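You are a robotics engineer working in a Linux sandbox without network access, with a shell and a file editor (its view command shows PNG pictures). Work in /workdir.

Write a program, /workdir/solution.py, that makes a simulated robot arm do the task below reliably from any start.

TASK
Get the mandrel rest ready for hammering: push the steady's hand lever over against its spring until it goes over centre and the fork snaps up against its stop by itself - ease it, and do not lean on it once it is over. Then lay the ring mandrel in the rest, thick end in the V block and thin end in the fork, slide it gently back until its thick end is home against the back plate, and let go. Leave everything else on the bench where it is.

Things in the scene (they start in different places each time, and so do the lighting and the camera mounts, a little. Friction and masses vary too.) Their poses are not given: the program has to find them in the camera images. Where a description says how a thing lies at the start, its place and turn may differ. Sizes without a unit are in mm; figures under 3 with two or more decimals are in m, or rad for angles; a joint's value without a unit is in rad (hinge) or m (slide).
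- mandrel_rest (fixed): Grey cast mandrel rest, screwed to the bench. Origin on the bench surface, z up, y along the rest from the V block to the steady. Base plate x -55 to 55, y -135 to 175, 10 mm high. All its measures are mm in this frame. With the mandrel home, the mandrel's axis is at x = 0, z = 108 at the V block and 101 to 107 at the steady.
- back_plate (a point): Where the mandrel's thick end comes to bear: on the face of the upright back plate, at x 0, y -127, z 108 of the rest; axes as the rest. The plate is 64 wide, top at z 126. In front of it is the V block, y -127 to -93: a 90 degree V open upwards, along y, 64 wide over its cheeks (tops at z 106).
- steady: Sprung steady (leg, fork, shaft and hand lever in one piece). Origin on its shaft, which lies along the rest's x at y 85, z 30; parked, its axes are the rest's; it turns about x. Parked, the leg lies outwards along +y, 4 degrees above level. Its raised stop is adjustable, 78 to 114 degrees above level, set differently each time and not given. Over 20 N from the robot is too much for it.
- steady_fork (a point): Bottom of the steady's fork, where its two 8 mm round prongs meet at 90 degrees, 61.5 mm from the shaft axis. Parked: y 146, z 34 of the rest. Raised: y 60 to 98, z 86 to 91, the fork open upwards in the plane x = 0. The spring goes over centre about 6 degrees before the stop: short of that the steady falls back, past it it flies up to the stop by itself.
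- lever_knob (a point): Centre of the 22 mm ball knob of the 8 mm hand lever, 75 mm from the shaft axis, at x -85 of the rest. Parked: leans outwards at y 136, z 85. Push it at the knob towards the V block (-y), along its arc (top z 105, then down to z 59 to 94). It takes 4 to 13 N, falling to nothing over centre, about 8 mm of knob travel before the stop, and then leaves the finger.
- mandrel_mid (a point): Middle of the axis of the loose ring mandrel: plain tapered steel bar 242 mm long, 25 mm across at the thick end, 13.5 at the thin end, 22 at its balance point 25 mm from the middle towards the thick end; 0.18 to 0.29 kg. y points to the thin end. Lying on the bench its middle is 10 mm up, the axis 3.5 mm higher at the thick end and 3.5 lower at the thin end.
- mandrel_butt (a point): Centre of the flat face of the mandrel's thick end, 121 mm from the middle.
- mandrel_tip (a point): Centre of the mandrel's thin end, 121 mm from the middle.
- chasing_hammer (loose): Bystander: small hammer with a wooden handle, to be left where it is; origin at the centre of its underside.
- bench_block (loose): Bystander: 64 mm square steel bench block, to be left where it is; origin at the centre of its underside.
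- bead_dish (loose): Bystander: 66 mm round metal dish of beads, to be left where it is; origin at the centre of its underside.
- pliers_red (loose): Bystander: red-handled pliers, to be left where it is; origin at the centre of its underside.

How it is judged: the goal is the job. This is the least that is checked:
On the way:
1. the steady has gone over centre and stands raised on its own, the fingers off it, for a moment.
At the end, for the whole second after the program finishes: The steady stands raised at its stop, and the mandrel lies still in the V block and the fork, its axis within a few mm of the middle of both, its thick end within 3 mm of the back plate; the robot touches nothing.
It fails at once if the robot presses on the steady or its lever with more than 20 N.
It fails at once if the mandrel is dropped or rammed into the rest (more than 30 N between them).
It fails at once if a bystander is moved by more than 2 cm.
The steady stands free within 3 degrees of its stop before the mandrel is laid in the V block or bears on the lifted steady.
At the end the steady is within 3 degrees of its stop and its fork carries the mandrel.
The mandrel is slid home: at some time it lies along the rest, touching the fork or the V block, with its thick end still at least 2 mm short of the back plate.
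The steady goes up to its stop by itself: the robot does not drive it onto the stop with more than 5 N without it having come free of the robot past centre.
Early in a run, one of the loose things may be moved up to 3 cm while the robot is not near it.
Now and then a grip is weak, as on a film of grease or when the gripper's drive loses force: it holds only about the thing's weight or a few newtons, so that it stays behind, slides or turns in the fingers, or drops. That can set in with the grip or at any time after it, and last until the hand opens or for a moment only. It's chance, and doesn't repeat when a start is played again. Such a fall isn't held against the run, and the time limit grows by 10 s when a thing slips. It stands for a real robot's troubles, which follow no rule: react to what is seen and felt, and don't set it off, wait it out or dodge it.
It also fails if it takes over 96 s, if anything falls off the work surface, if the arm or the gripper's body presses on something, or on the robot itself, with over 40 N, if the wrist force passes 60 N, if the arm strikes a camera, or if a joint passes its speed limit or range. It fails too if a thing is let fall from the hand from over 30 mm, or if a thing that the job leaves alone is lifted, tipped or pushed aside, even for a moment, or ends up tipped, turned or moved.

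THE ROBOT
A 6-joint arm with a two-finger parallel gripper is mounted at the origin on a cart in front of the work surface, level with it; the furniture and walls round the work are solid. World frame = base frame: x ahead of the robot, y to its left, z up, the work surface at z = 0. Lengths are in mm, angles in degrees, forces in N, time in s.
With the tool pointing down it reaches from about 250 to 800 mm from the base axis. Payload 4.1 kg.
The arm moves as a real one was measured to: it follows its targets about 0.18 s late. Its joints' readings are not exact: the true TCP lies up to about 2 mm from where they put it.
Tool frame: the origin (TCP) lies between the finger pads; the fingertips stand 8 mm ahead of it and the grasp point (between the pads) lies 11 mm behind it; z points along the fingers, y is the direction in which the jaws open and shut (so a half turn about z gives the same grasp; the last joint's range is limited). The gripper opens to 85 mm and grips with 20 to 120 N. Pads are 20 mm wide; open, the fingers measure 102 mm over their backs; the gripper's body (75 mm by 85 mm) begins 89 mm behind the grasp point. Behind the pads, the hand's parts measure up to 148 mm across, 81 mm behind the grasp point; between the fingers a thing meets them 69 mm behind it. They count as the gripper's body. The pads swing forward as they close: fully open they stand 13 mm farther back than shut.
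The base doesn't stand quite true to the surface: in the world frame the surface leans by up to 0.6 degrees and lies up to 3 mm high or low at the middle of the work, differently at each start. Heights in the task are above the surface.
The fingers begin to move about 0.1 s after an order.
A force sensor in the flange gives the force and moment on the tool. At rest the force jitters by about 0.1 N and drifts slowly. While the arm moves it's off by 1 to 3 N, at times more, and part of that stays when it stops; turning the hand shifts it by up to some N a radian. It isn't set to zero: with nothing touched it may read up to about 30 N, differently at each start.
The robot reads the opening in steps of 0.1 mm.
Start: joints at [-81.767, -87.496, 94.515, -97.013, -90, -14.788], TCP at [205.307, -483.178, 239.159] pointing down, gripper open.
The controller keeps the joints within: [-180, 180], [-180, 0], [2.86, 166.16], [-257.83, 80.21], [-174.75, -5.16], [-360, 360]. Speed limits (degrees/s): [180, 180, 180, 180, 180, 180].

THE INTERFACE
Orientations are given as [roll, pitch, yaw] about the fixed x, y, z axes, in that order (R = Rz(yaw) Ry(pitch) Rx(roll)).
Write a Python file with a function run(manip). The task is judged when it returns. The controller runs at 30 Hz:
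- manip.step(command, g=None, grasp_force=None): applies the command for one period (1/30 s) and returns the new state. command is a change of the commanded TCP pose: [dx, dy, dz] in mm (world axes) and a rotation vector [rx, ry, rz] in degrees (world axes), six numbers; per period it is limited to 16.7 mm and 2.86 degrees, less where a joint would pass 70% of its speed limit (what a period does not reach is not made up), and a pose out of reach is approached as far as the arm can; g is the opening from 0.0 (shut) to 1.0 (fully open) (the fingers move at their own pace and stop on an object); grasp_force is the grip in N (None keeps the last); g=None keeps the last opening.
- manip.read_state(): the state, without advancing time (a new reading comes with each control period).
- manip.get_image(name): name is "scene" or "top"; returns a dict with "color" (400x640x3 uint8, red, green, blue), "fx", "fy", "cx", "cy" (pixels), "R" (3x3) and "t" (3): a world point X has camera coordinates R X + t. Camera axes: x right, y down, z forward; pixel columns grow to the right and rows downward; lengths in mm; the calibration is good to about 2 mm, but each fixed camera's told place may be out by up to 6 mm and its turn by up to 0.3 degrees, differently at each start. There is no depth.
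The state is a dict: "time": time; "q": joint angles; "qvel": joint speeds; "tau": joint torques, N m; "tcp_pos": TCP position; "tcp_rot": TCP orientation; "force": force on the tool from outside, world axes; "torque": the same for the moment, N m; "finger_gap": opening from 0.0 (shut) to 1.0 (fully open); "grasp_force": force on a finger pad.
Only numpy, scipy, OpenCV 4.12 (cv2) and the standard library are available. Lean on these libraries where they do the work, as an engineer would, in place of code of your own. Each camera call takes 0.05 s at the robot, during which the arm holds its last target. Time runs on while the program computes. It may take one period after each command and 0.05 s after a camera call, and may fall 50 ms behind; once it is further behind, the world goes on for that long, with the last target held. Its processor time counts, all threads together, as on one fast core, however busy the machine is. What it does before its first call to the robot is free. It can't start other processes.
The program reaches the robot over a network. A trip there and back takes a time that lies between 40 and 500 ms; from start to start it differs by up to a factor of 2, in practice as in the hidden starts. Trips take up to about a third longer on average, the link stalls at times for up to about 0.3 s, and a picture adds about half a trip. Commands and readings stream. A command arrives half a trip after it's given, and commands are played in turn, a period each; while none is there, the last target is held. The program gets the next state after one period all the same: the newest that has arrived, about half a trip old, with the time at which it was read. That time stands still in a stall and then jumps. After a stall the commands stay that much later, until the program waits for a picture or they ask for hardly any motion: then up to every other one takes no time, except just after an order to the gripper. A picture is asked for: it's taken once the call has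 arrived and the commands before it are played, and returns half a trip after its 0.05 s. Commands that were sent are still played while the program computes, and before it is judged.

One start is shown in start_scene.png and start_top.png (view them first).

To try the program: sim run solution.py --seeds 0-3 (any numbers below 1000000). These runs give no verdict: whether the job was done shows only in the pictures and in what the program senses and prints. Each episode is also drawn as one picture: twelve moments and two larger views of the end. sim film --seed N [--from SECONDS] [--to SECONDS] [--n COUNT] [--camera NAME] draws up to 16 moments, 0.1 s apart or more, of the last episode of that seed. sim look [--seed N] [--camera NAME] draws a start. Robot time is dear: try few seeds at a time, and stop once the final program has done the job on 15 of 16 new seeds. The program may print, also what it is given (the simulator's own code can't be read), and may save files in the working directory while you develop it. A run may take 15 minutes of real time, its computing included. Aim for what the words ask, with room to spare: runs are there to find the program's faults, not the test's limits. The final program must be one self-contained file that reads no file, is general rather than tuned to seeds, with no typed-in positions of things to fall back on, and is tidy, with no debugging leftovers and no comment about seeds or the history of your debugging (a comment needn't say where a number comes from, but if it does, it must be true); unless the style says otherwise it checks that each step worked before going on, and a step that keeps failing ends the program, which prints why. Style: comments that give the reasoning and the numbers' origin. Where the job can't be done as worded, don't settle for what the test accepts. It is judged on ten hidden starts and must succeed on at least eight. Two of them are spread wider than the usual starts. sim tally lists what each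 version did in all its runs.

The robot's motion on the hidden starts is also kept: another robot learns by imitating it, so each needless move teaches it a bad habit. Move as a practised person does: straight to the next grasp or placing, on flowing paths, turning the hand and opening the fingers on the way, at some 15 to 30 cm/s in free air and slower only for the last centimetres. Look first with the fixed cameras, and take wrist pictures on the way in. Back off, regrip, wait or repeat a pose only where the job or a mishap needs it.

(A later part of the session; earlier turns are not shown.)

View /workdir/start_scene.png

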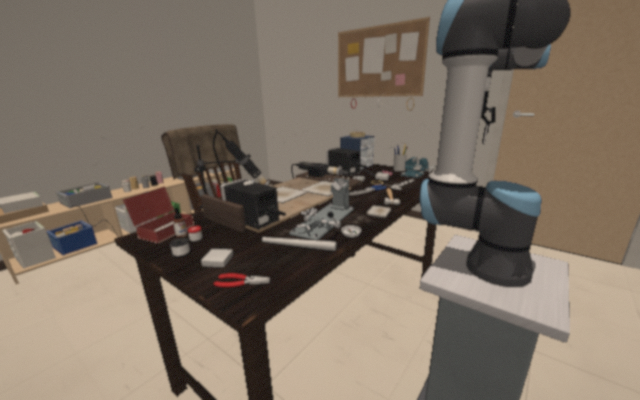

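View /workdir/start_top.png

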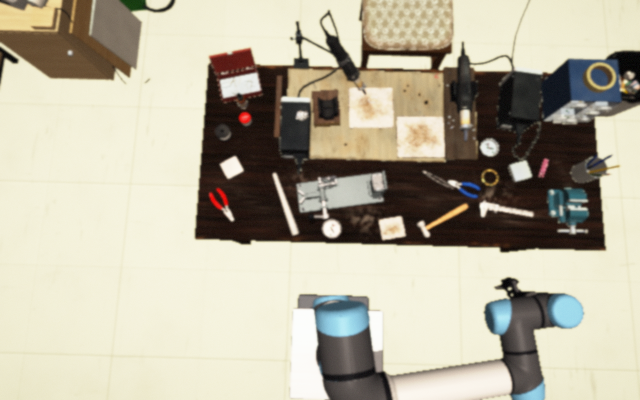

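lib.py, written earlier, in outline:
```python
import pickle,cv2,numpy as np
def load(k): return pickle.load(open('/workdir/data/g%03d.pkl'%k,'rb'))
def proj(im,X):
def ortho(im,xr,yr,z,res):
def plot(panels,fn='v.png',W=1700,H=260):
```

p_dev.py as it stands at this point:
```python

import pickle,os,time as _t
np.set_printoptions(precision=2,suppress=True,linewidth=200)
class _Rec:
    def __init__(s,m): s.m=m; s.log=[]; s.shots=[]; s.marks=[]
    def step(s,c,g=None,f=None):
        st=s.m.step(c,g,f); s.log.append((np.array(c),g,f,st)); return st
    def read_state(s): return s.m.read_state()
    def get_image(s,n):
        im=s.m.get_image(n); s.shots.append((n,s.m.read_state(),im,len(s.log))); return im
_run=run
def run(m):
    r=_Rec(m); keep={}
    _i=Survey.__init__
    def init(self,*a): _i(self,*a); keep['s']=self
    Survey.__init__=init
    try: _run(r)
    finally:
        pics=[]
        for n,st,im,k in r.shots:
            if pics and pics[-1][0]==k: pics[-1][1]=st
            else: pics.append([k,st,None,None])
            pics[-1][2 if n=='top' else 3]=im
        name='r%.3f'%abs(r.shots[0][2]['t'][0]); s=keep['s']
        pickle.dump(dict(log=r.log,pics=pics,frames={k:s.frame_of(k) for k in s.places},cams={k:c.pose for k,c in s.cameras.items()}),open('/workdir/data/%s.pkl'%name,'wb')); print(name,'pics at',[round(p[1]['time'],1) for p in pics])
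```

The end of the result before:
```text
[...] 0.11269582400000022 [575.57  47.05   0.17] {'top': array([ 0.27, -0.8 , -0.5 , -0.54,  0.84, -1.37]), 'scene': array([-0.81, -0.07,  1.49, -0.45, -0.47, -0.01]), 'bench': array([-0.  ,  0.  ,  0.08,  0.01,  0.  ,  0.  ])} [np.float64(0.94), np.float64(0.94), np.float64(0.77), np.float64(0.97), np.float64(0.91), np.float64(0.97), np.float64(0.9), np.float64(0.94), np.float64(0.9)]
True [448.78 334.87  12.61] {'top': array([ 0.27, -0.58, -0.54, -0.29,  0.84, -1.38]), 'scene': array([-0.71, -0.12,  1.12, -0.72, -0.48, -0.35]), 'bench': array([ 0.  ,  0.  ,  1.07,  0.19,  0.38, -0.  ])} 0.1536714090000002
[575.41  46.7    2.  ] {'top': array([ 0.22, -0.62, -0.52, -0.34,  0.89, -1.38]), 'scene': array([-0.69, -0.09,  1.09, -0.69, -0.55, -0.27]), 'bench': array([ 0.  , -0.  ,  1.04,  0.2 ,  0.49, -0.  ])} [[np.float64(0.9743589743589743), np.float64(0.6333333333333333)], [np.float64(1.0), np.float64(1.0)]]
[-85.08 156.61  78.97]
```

```bash
cd /workdir; sim run dev.py --seeds 12,3
```

```text
seed 12: ran (31.89 s, 0.38 s of it while the program computed)
  peaks (forces smoothed over 0.04 s; joint_speed as a share of its limit): {'wrist_N': 21.86, 'joint_speed': 0.36}
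  printed:
    centre 117.13626551745406
    bench [ 0.   -0.    1.89 -0.05  0.06  0.  ] [449.47 334.76  11.88]
    table touch True -7.372849321028413
    gap 18.66715456674473 30.61040993925417 (array([ 0.34,  2.4 , -3.89]), array([-0.7 ,  0.08, -0.1 ]))
    weight (array([-0.12, -0.16, -2.43]), array([-0.04, -0.03, -0.01]))
    seat True 6.072462298795529 (array([-10.4 ,  -0.29,  21.28]), array([-0.13,  3.16,  0.  ]))
    home True [-0.04 11.74  6.08] (array([-9.84,  7.38, 20.95]), array([ 2.15,  2.93, -0.01]))
    r38.358 pics at [0.1, 5.0, 11.5, 14.0, 23.6, 30.4]
seed 3: ran (36.1 s, 0.26 s of it while the program computed)
  peaks (forces smoothed over 0.04 s; joint_speed as a share of its limit): {'wrist_N': 9.25, 'joint_speed': 0.52}
  printed:
    centre 146.71413141387012
    bench [-0.    0.    0.33  0.02  0.01 -0.  ] [518.89 176.44  10.42]
    table touch True -7.6279062571686405
    gap 18.54672131147541 30.924528498107975 (array([-0.44,  1.8 , -4.1 ]), array([-0.6 , -0.23,  0.02]))
    weight (array([-1.15, -0.88, -1.96]), array([-0.  ,  0.  , -0.02]))
    seat True 2.8129738072607466 (array([-2.39,  0.45,  6.79]), array([0.36, 0.73, 0.01]))
    home True [-0.25  0.66  2.61] (array([-3.32,  7.4 ,  4.77]), array([2.39, 1.13, 0.06]))
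    r63.377 pics at [0.1, 4.0, 11.9, 14.8, 25.4, 34.7]
seed 3 drawn, picture: /workdir/pics/film_30_3.png
seed 12 drawn, picture: /workdir/pics/film_30_12.png
2 run
```

```bash
cd /workdir; cat > pl.py <<'E'
exec(open('replay.py').read())
import sys
d=pickle.load(open('data/%s.pkl'%sys.argv[1],'rb')); log=d['log']; rest=d['frames']['rest']
t=np.array([l[3]['time'] for l in log]); G=lambda k:np.array([l[3][k] for l in log])
F=G('force')@rest[:3,:3]; M=G('torque')@rest[:3,:3]; P=to_local(rest,G('tcp_pos')); C=to_local(rest,np.cumsum([l[0][:3] for l in log],0)+d['pics'][0][1]['tcp_pos'])
pan=[]
for w in sys.argv[2:]:
    a,b=map(float,w.split(':')[:2]); s=(t>a)&(t<b); what=w.split(':')[2]
    for c in what:
        pan.append({'F':('F',t[s],F[s]-F[s][:3].mean(0)),'M':('M',t[s],M[s]-M[s][:3].mean(0)),'P':('P,C',t[s],np.c_[P[s]-P[s][-1],C[s]-P[s][-1]]),'g':('gap',t[s],G('finger_gap')[s]*85),'G':('grip',t[s],G('grasp_force')[s]),
        'v':('v',t[s],np.c_[np.linalg.norm([l[0][:3] for l in log],axis=1)[s]*30,np.linalg.norm([l[0][3:] for l in log],axis=1)[s]*30]),'z':('P',t[s],P[s])}[c])
plot(pan,H=min(260,1900//len(pan)))
E
python3 pl.py r38.358 5:11.5:FMv 23.5:30:FMP; cp v.png v1.png;  python3 pl.py r63.377 4:12:FMv 25.4:34:FMP 15:25.5:gG
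python3 - <<'E'
from lib import *
rows=[]
for n in ('r38.358','r63.377'):
    P=pickle.load(open('data/%s.pkl'%n,'rb'))['pics']
    for p in P[4:6]:
        rows.append(np.hstack([cv2.resize(x,None,fx=4,fy=4,interpolation=cv2.INTER_CUBIC) for x in (p[2]['color'][150:250,270:420],p[3]['color'][155:255,260:390])]))
cv2.imwrite('v2.png',np.vstack(rows)[...,::-1])
E
```

View /workdir/v1.png

View /workdir/v.png

View /workdir/v2.png

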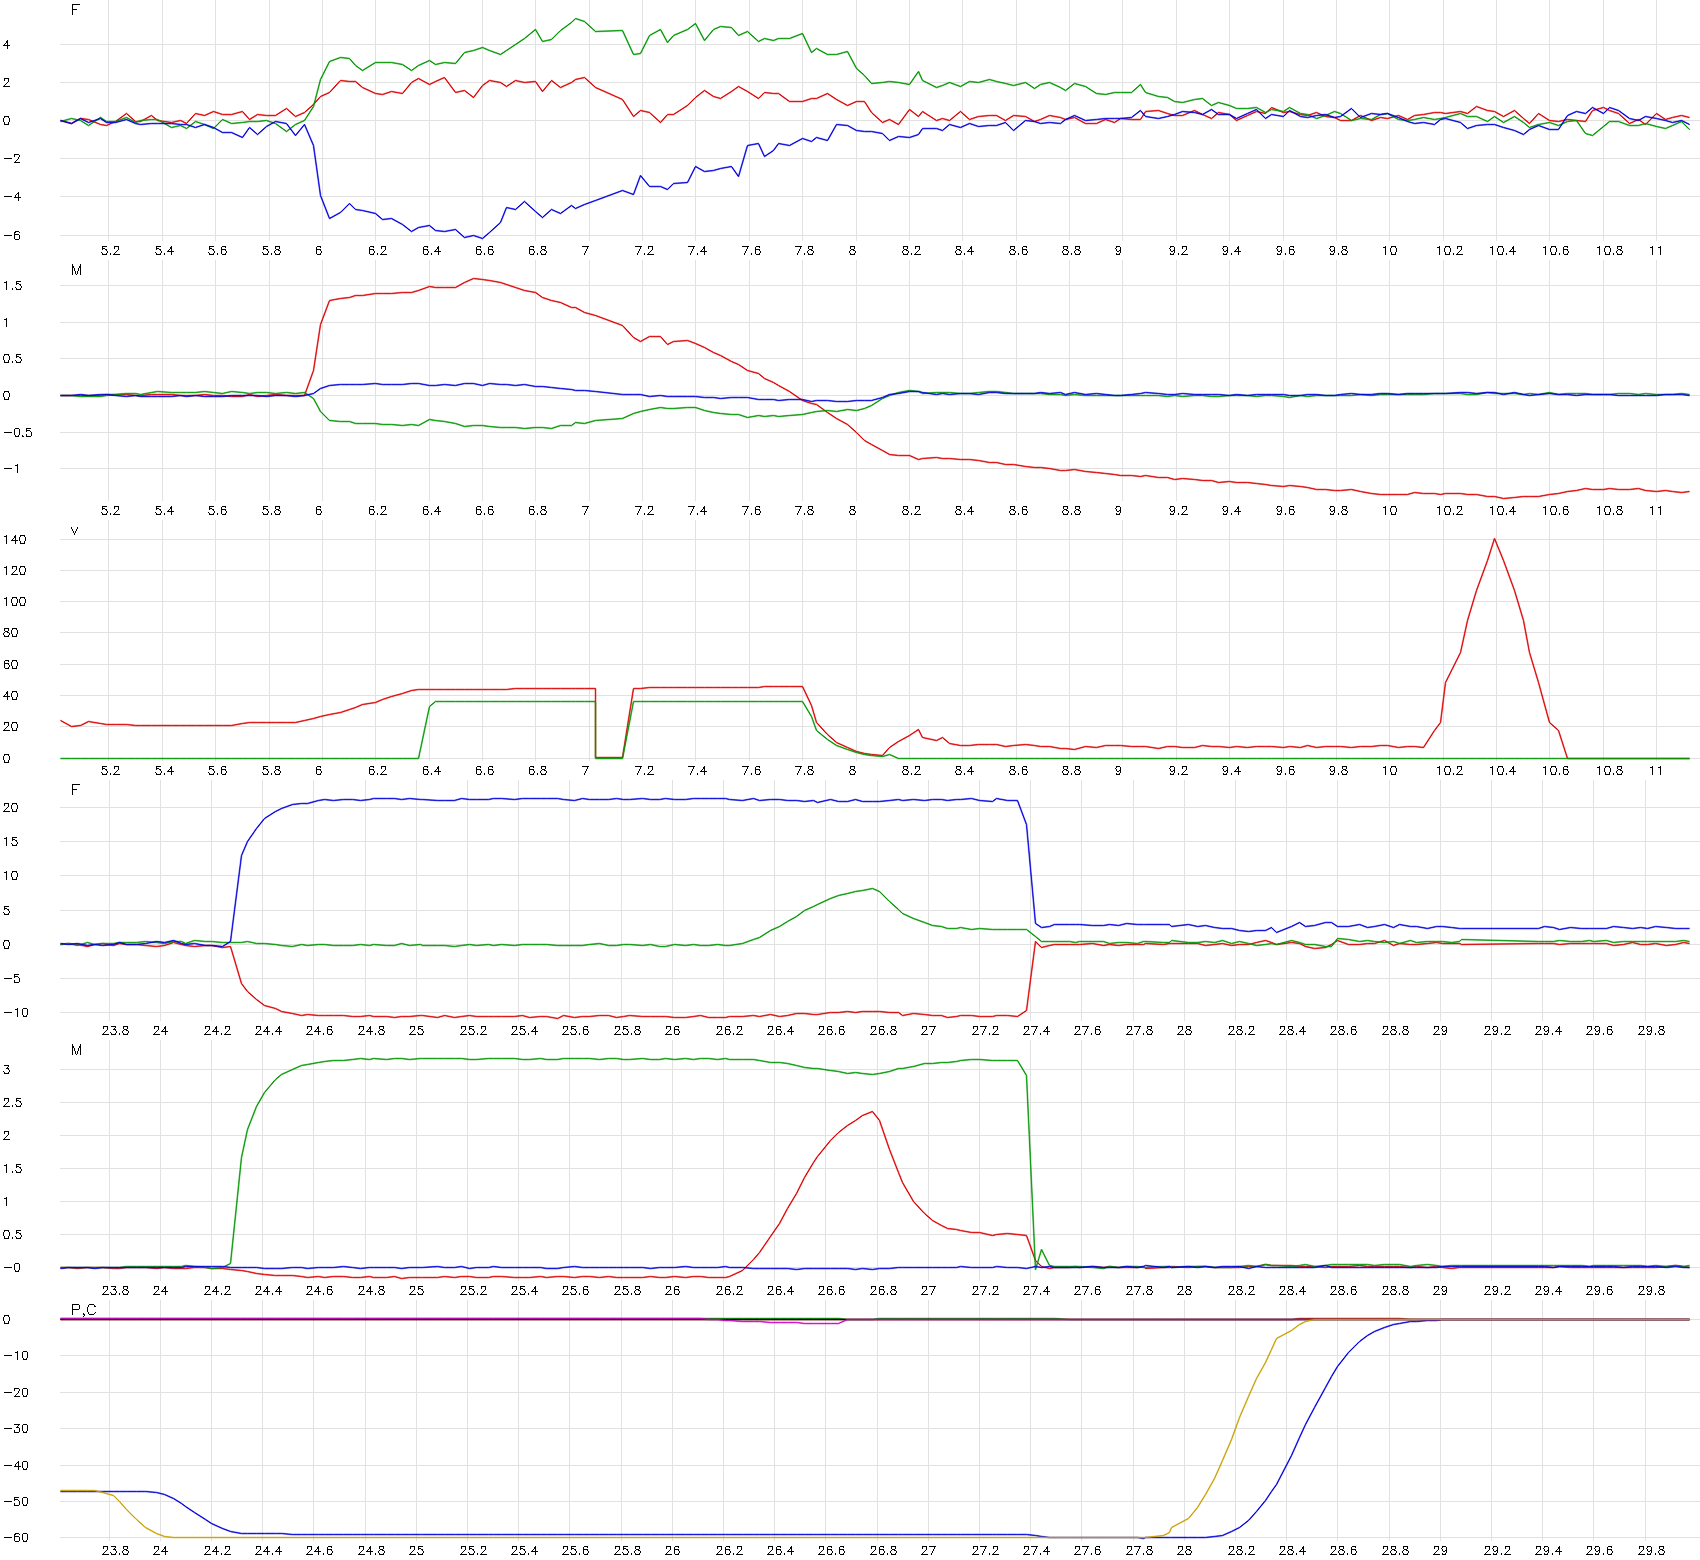

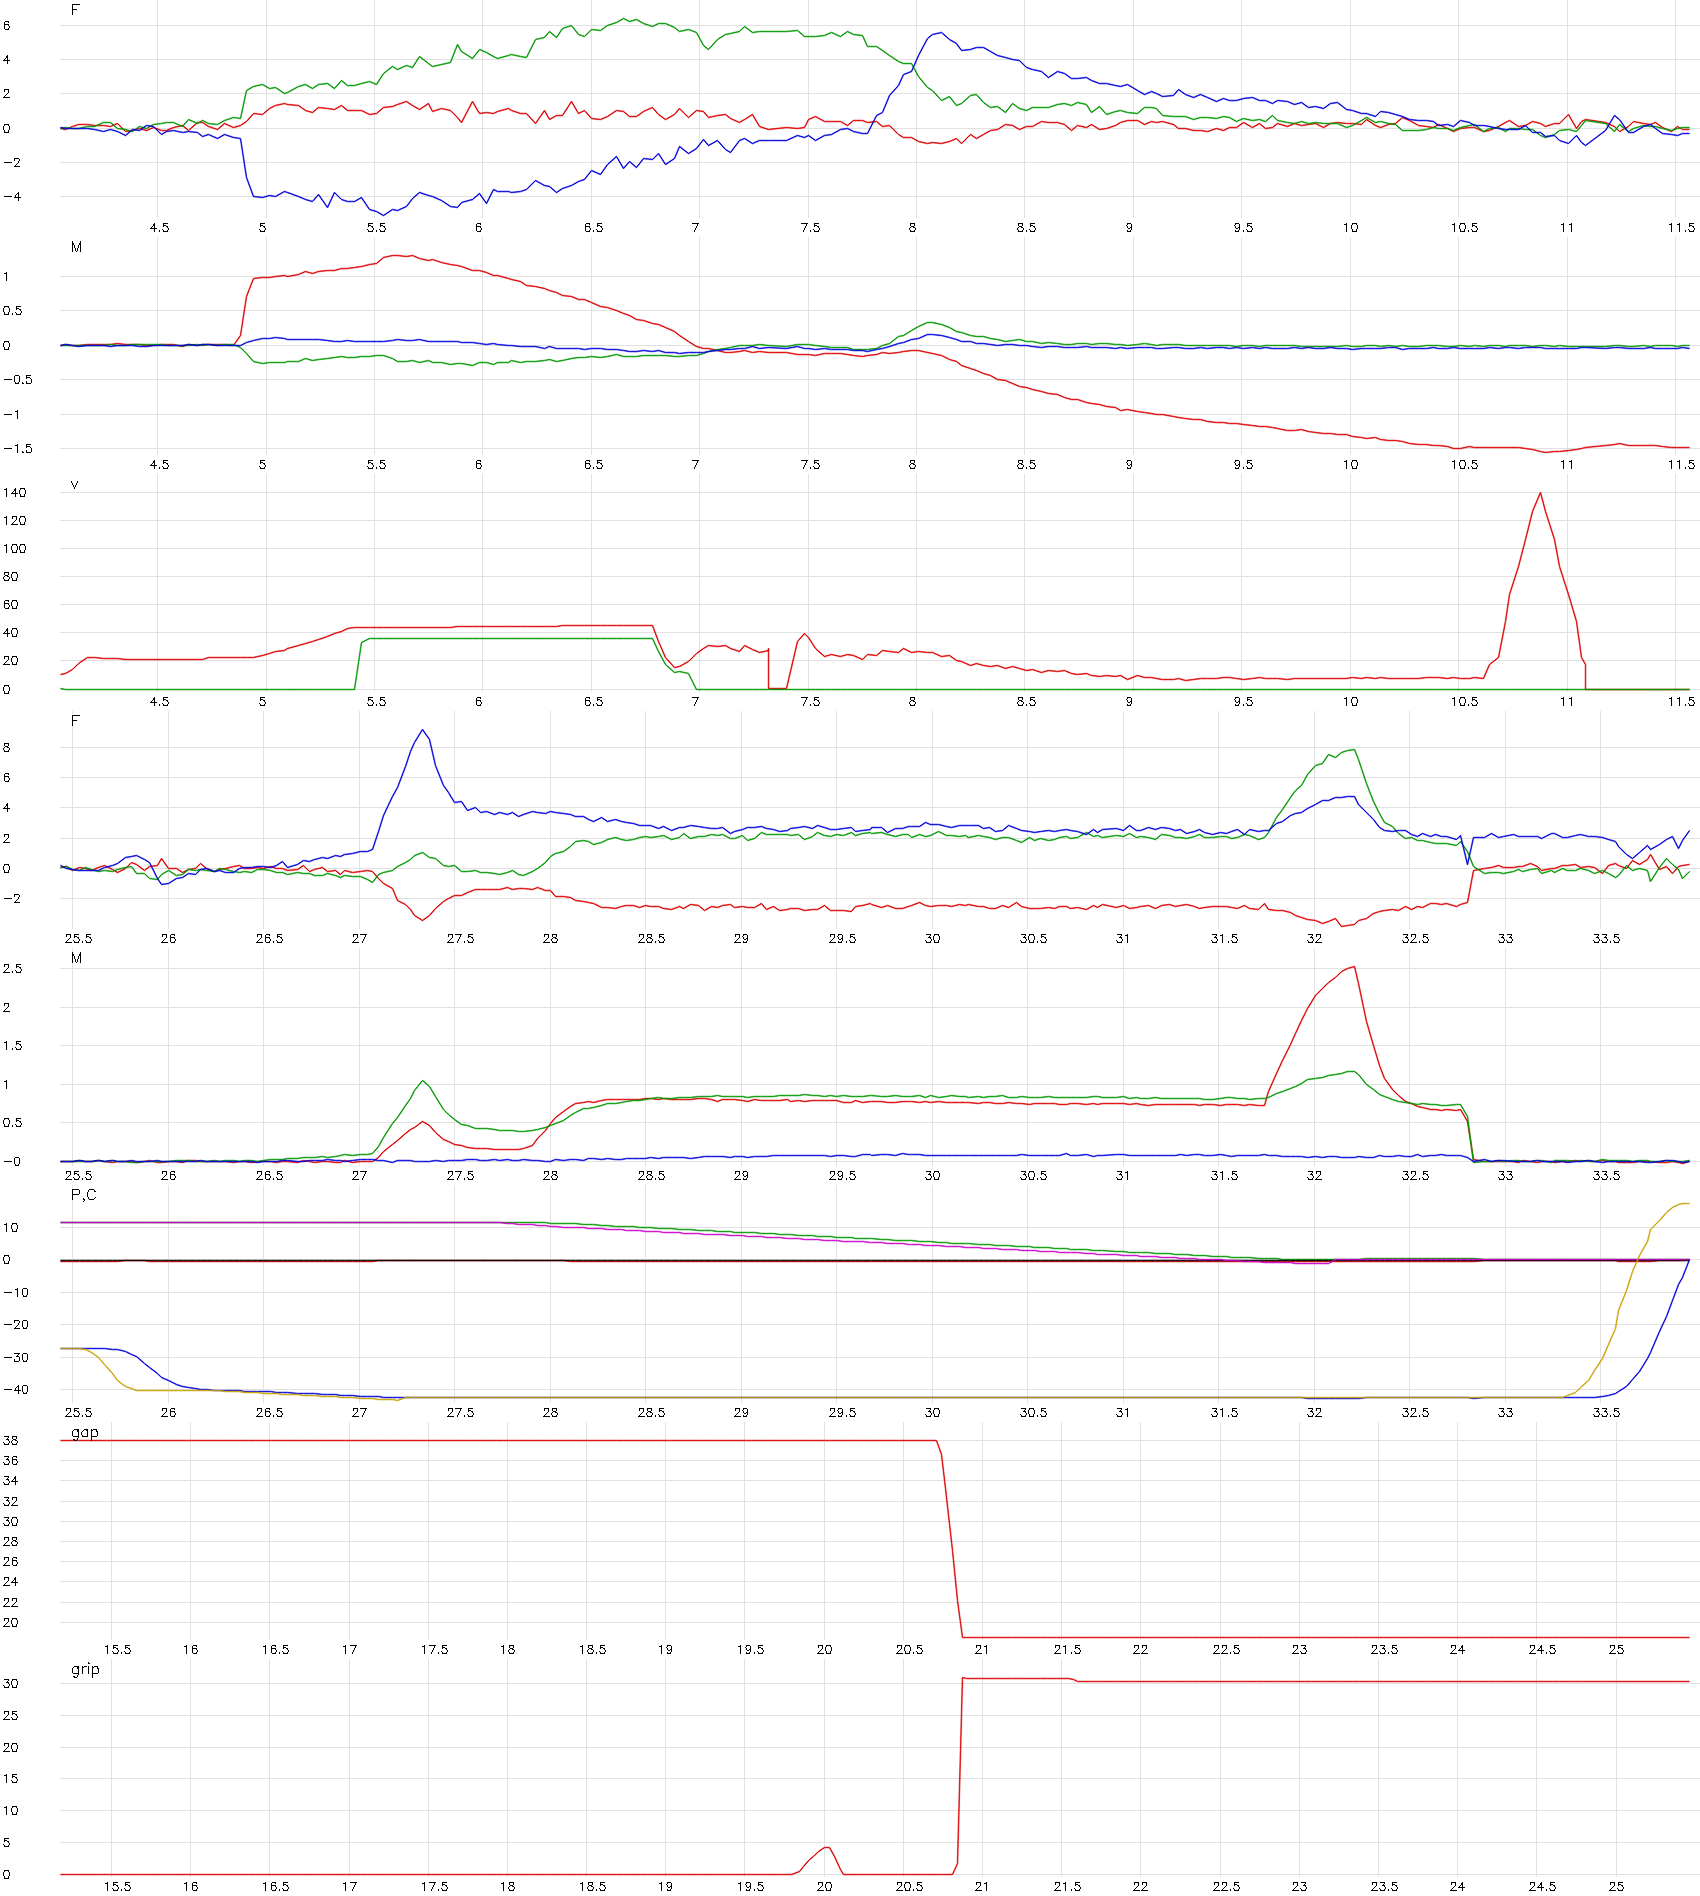

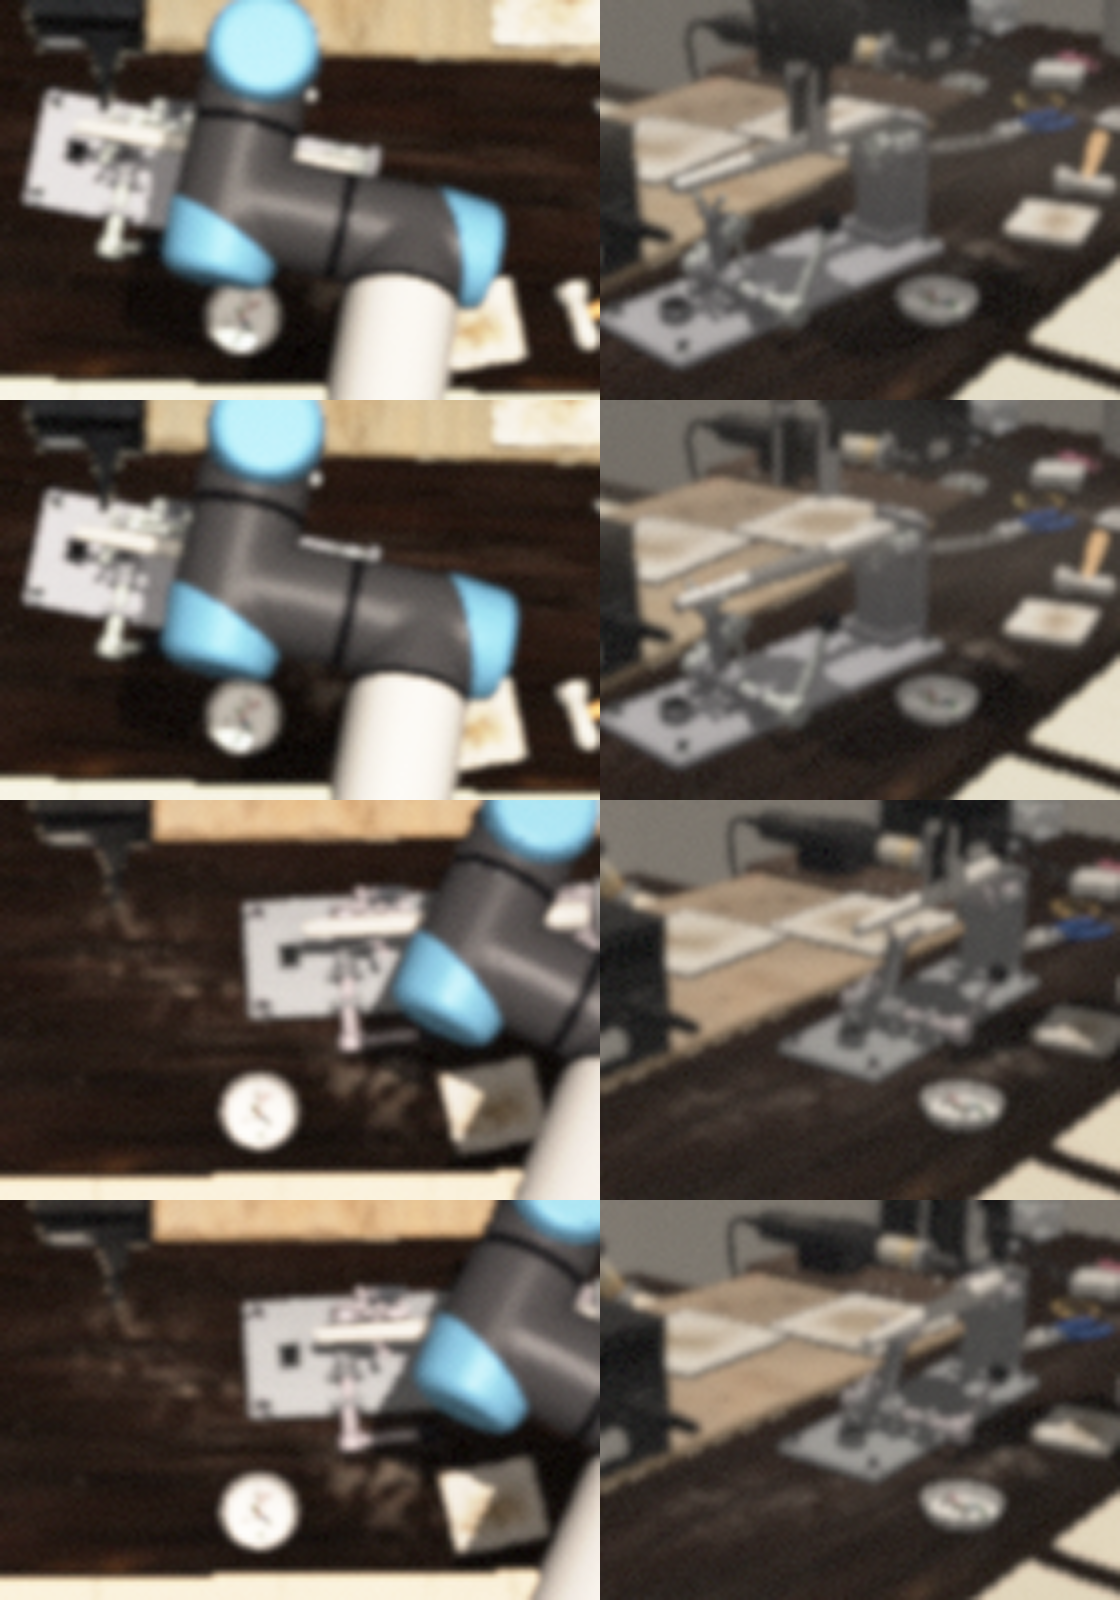

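```bash
cd /workdir; python3 - <<'E'
exec(open('replay.py').read())
rows=[]
for n,cen in (('r38.358',117.1),('r63.377',146.7)):
    d=pickle.load(open('data/%s.pkl'%n,'rb')); P=d['pics']; rest=d['frames']['rest']; man=d['frames']['mandrel']
    class S: frame_of=staticmethod(lambda n:rest)
    home=seat(S,(cen+6-43)*DEG); hov=frame(12*rest[:3,1]+18*UP)@home
    a=FA(); s=Survey(a)
    for i,p in enumerate(P):
        a.set(p); s.look(*(['top','scene'] if i else ['top']))
    for k in s.cameras: s.cameras[k].pose=d['cams'][k]
    for e,T,_ in s.caps:
        A=e.normals; r=edge_misfit(e,T); print('top' if e.camera is s.cameras['top'] else 'scene',T[:3,3].round(),np.linalg.lstsq(A,r,rcond=None)[0])
    for p,T in ((P[4],hov),(P[5],home)):
        row=[]
        for j,k in ((2,'top'),(3,'scene')):
            cam=s.cameras[k]; o=cam.project(to_world(rest,(0,30,70))).round().astype(int)-[50,28]
            v=cv2.resize(p[j]['color'][o[1]:o[1]+56,o[0]:o[0]+100],None,fx=9,fy=9,interpolation=cv2.INTER_CUBIC)
            pts=np.vstack([to_world(T,mandrel_outline(to_local(T,cam.eye))[0]),to_world(rest,rest_outline(to_local(rest,cam.eye))[0]),to_world(rest,[[x,-93,z] for x in(-32,32) for z in range(10,107,8)]),to_world(rest,[[x,-127,126] for x in range(-32,33,8)])])
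            for q in cam.project(pts): cv2.circle(v,tuple(map(int,((q-o+.5)*9-.5).round())),2,(255,0,0),-1)
            row.append(v)
        rows.append(np.hstack(row))
cv2.imwrite('v.png',np.vstack(rows)[...,::-1])
E
```

View /workdir/v.png

```text
top [ 205. -483.  539.] [-0.37 -0.11]
top [ 191. -386.  539.] [0.09 0.5 ]
top [539. 321. 343.] [-0.51  0.04]
top [447. 290. 359.] [ 0.37 -0.04]
scene [539. 321. 343.] [-0.29  0.19]
scene [447. 290. 359.] [0.14 0.16]
top [479. -24. 396.] [ 0.05 -0.36]
top [386.   8. 406.] [0.5  0.07]
scene [386.   8. 406.] [ 0.26 -0.11]
top [450. 310. 319.] [-1.07 -0.87]
top [358. 276. 319.] [ 0.55 -0.3 ]
scene [450. 310. 319.] [-0.07  0.24]
scene [358. 276. 319.] [-0.08  0.02]
top [574.  23. 427.] [-0.07 -0.92]
top [477.  42. 428.] [0.6  0.03]
scene [574.  23. 427.] [-0.43 -0.36]
scene [477.  42. 428.] [ 0.21 -0.  ]
top [573.  23. 475.] [-0.12 -0.75]
top [477.  42. 475.] [ 1.09 -0.24]
scene [573.  23. 475.] [-0.14 -0.56]
scene [477.  42. 475.] [0.18 0.34]
top [ 205. -483.  539.] [-0.27 -0.34]
top [ 191. -386.  539.] [0.14 0.46]
top [495. 121. 342.] [-0.31 -0.02]
top [397. 124. 340.] [-0.06 -0.05]
scene [495. 121. 342.] [-0.3   0.19]
scene [397. 124. 340.] [0.34 0.14]
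top [ 509. -257.  369.] [-0.02 -0.28]
top [ 440. -198.  407.] [0.36 0.21]
scene [ 440. -198.  407.] [-0.09 -0.25]
top [505. 197. 318.] [-0.87 -0.94]
top [407. 185. 318.] [ 0.1  -0.21]
scene [505. 197. 318.] [ 0.11 -0.21]
scene [407. 185. 318.] [0.18 0.09]
top [ 591. -159.  424.] [ 0.03 -0.66]
top [ 504. -114.  424.] [0.75 0.45]
scene [ 591. -159.  424.] [-0.32 -0.51]
scene [ 504. -114.  424.] [ 0.04 -0.12]
top [ 591. -171.  469.] [-0.03 -0.67]
top [ 505. -123.  469.] [0.56 0.52]
scene [ 591. -171.  469.] [-0.41 -0.68]
scene [ 505. -123.  469.] [0.1  0.03]
```

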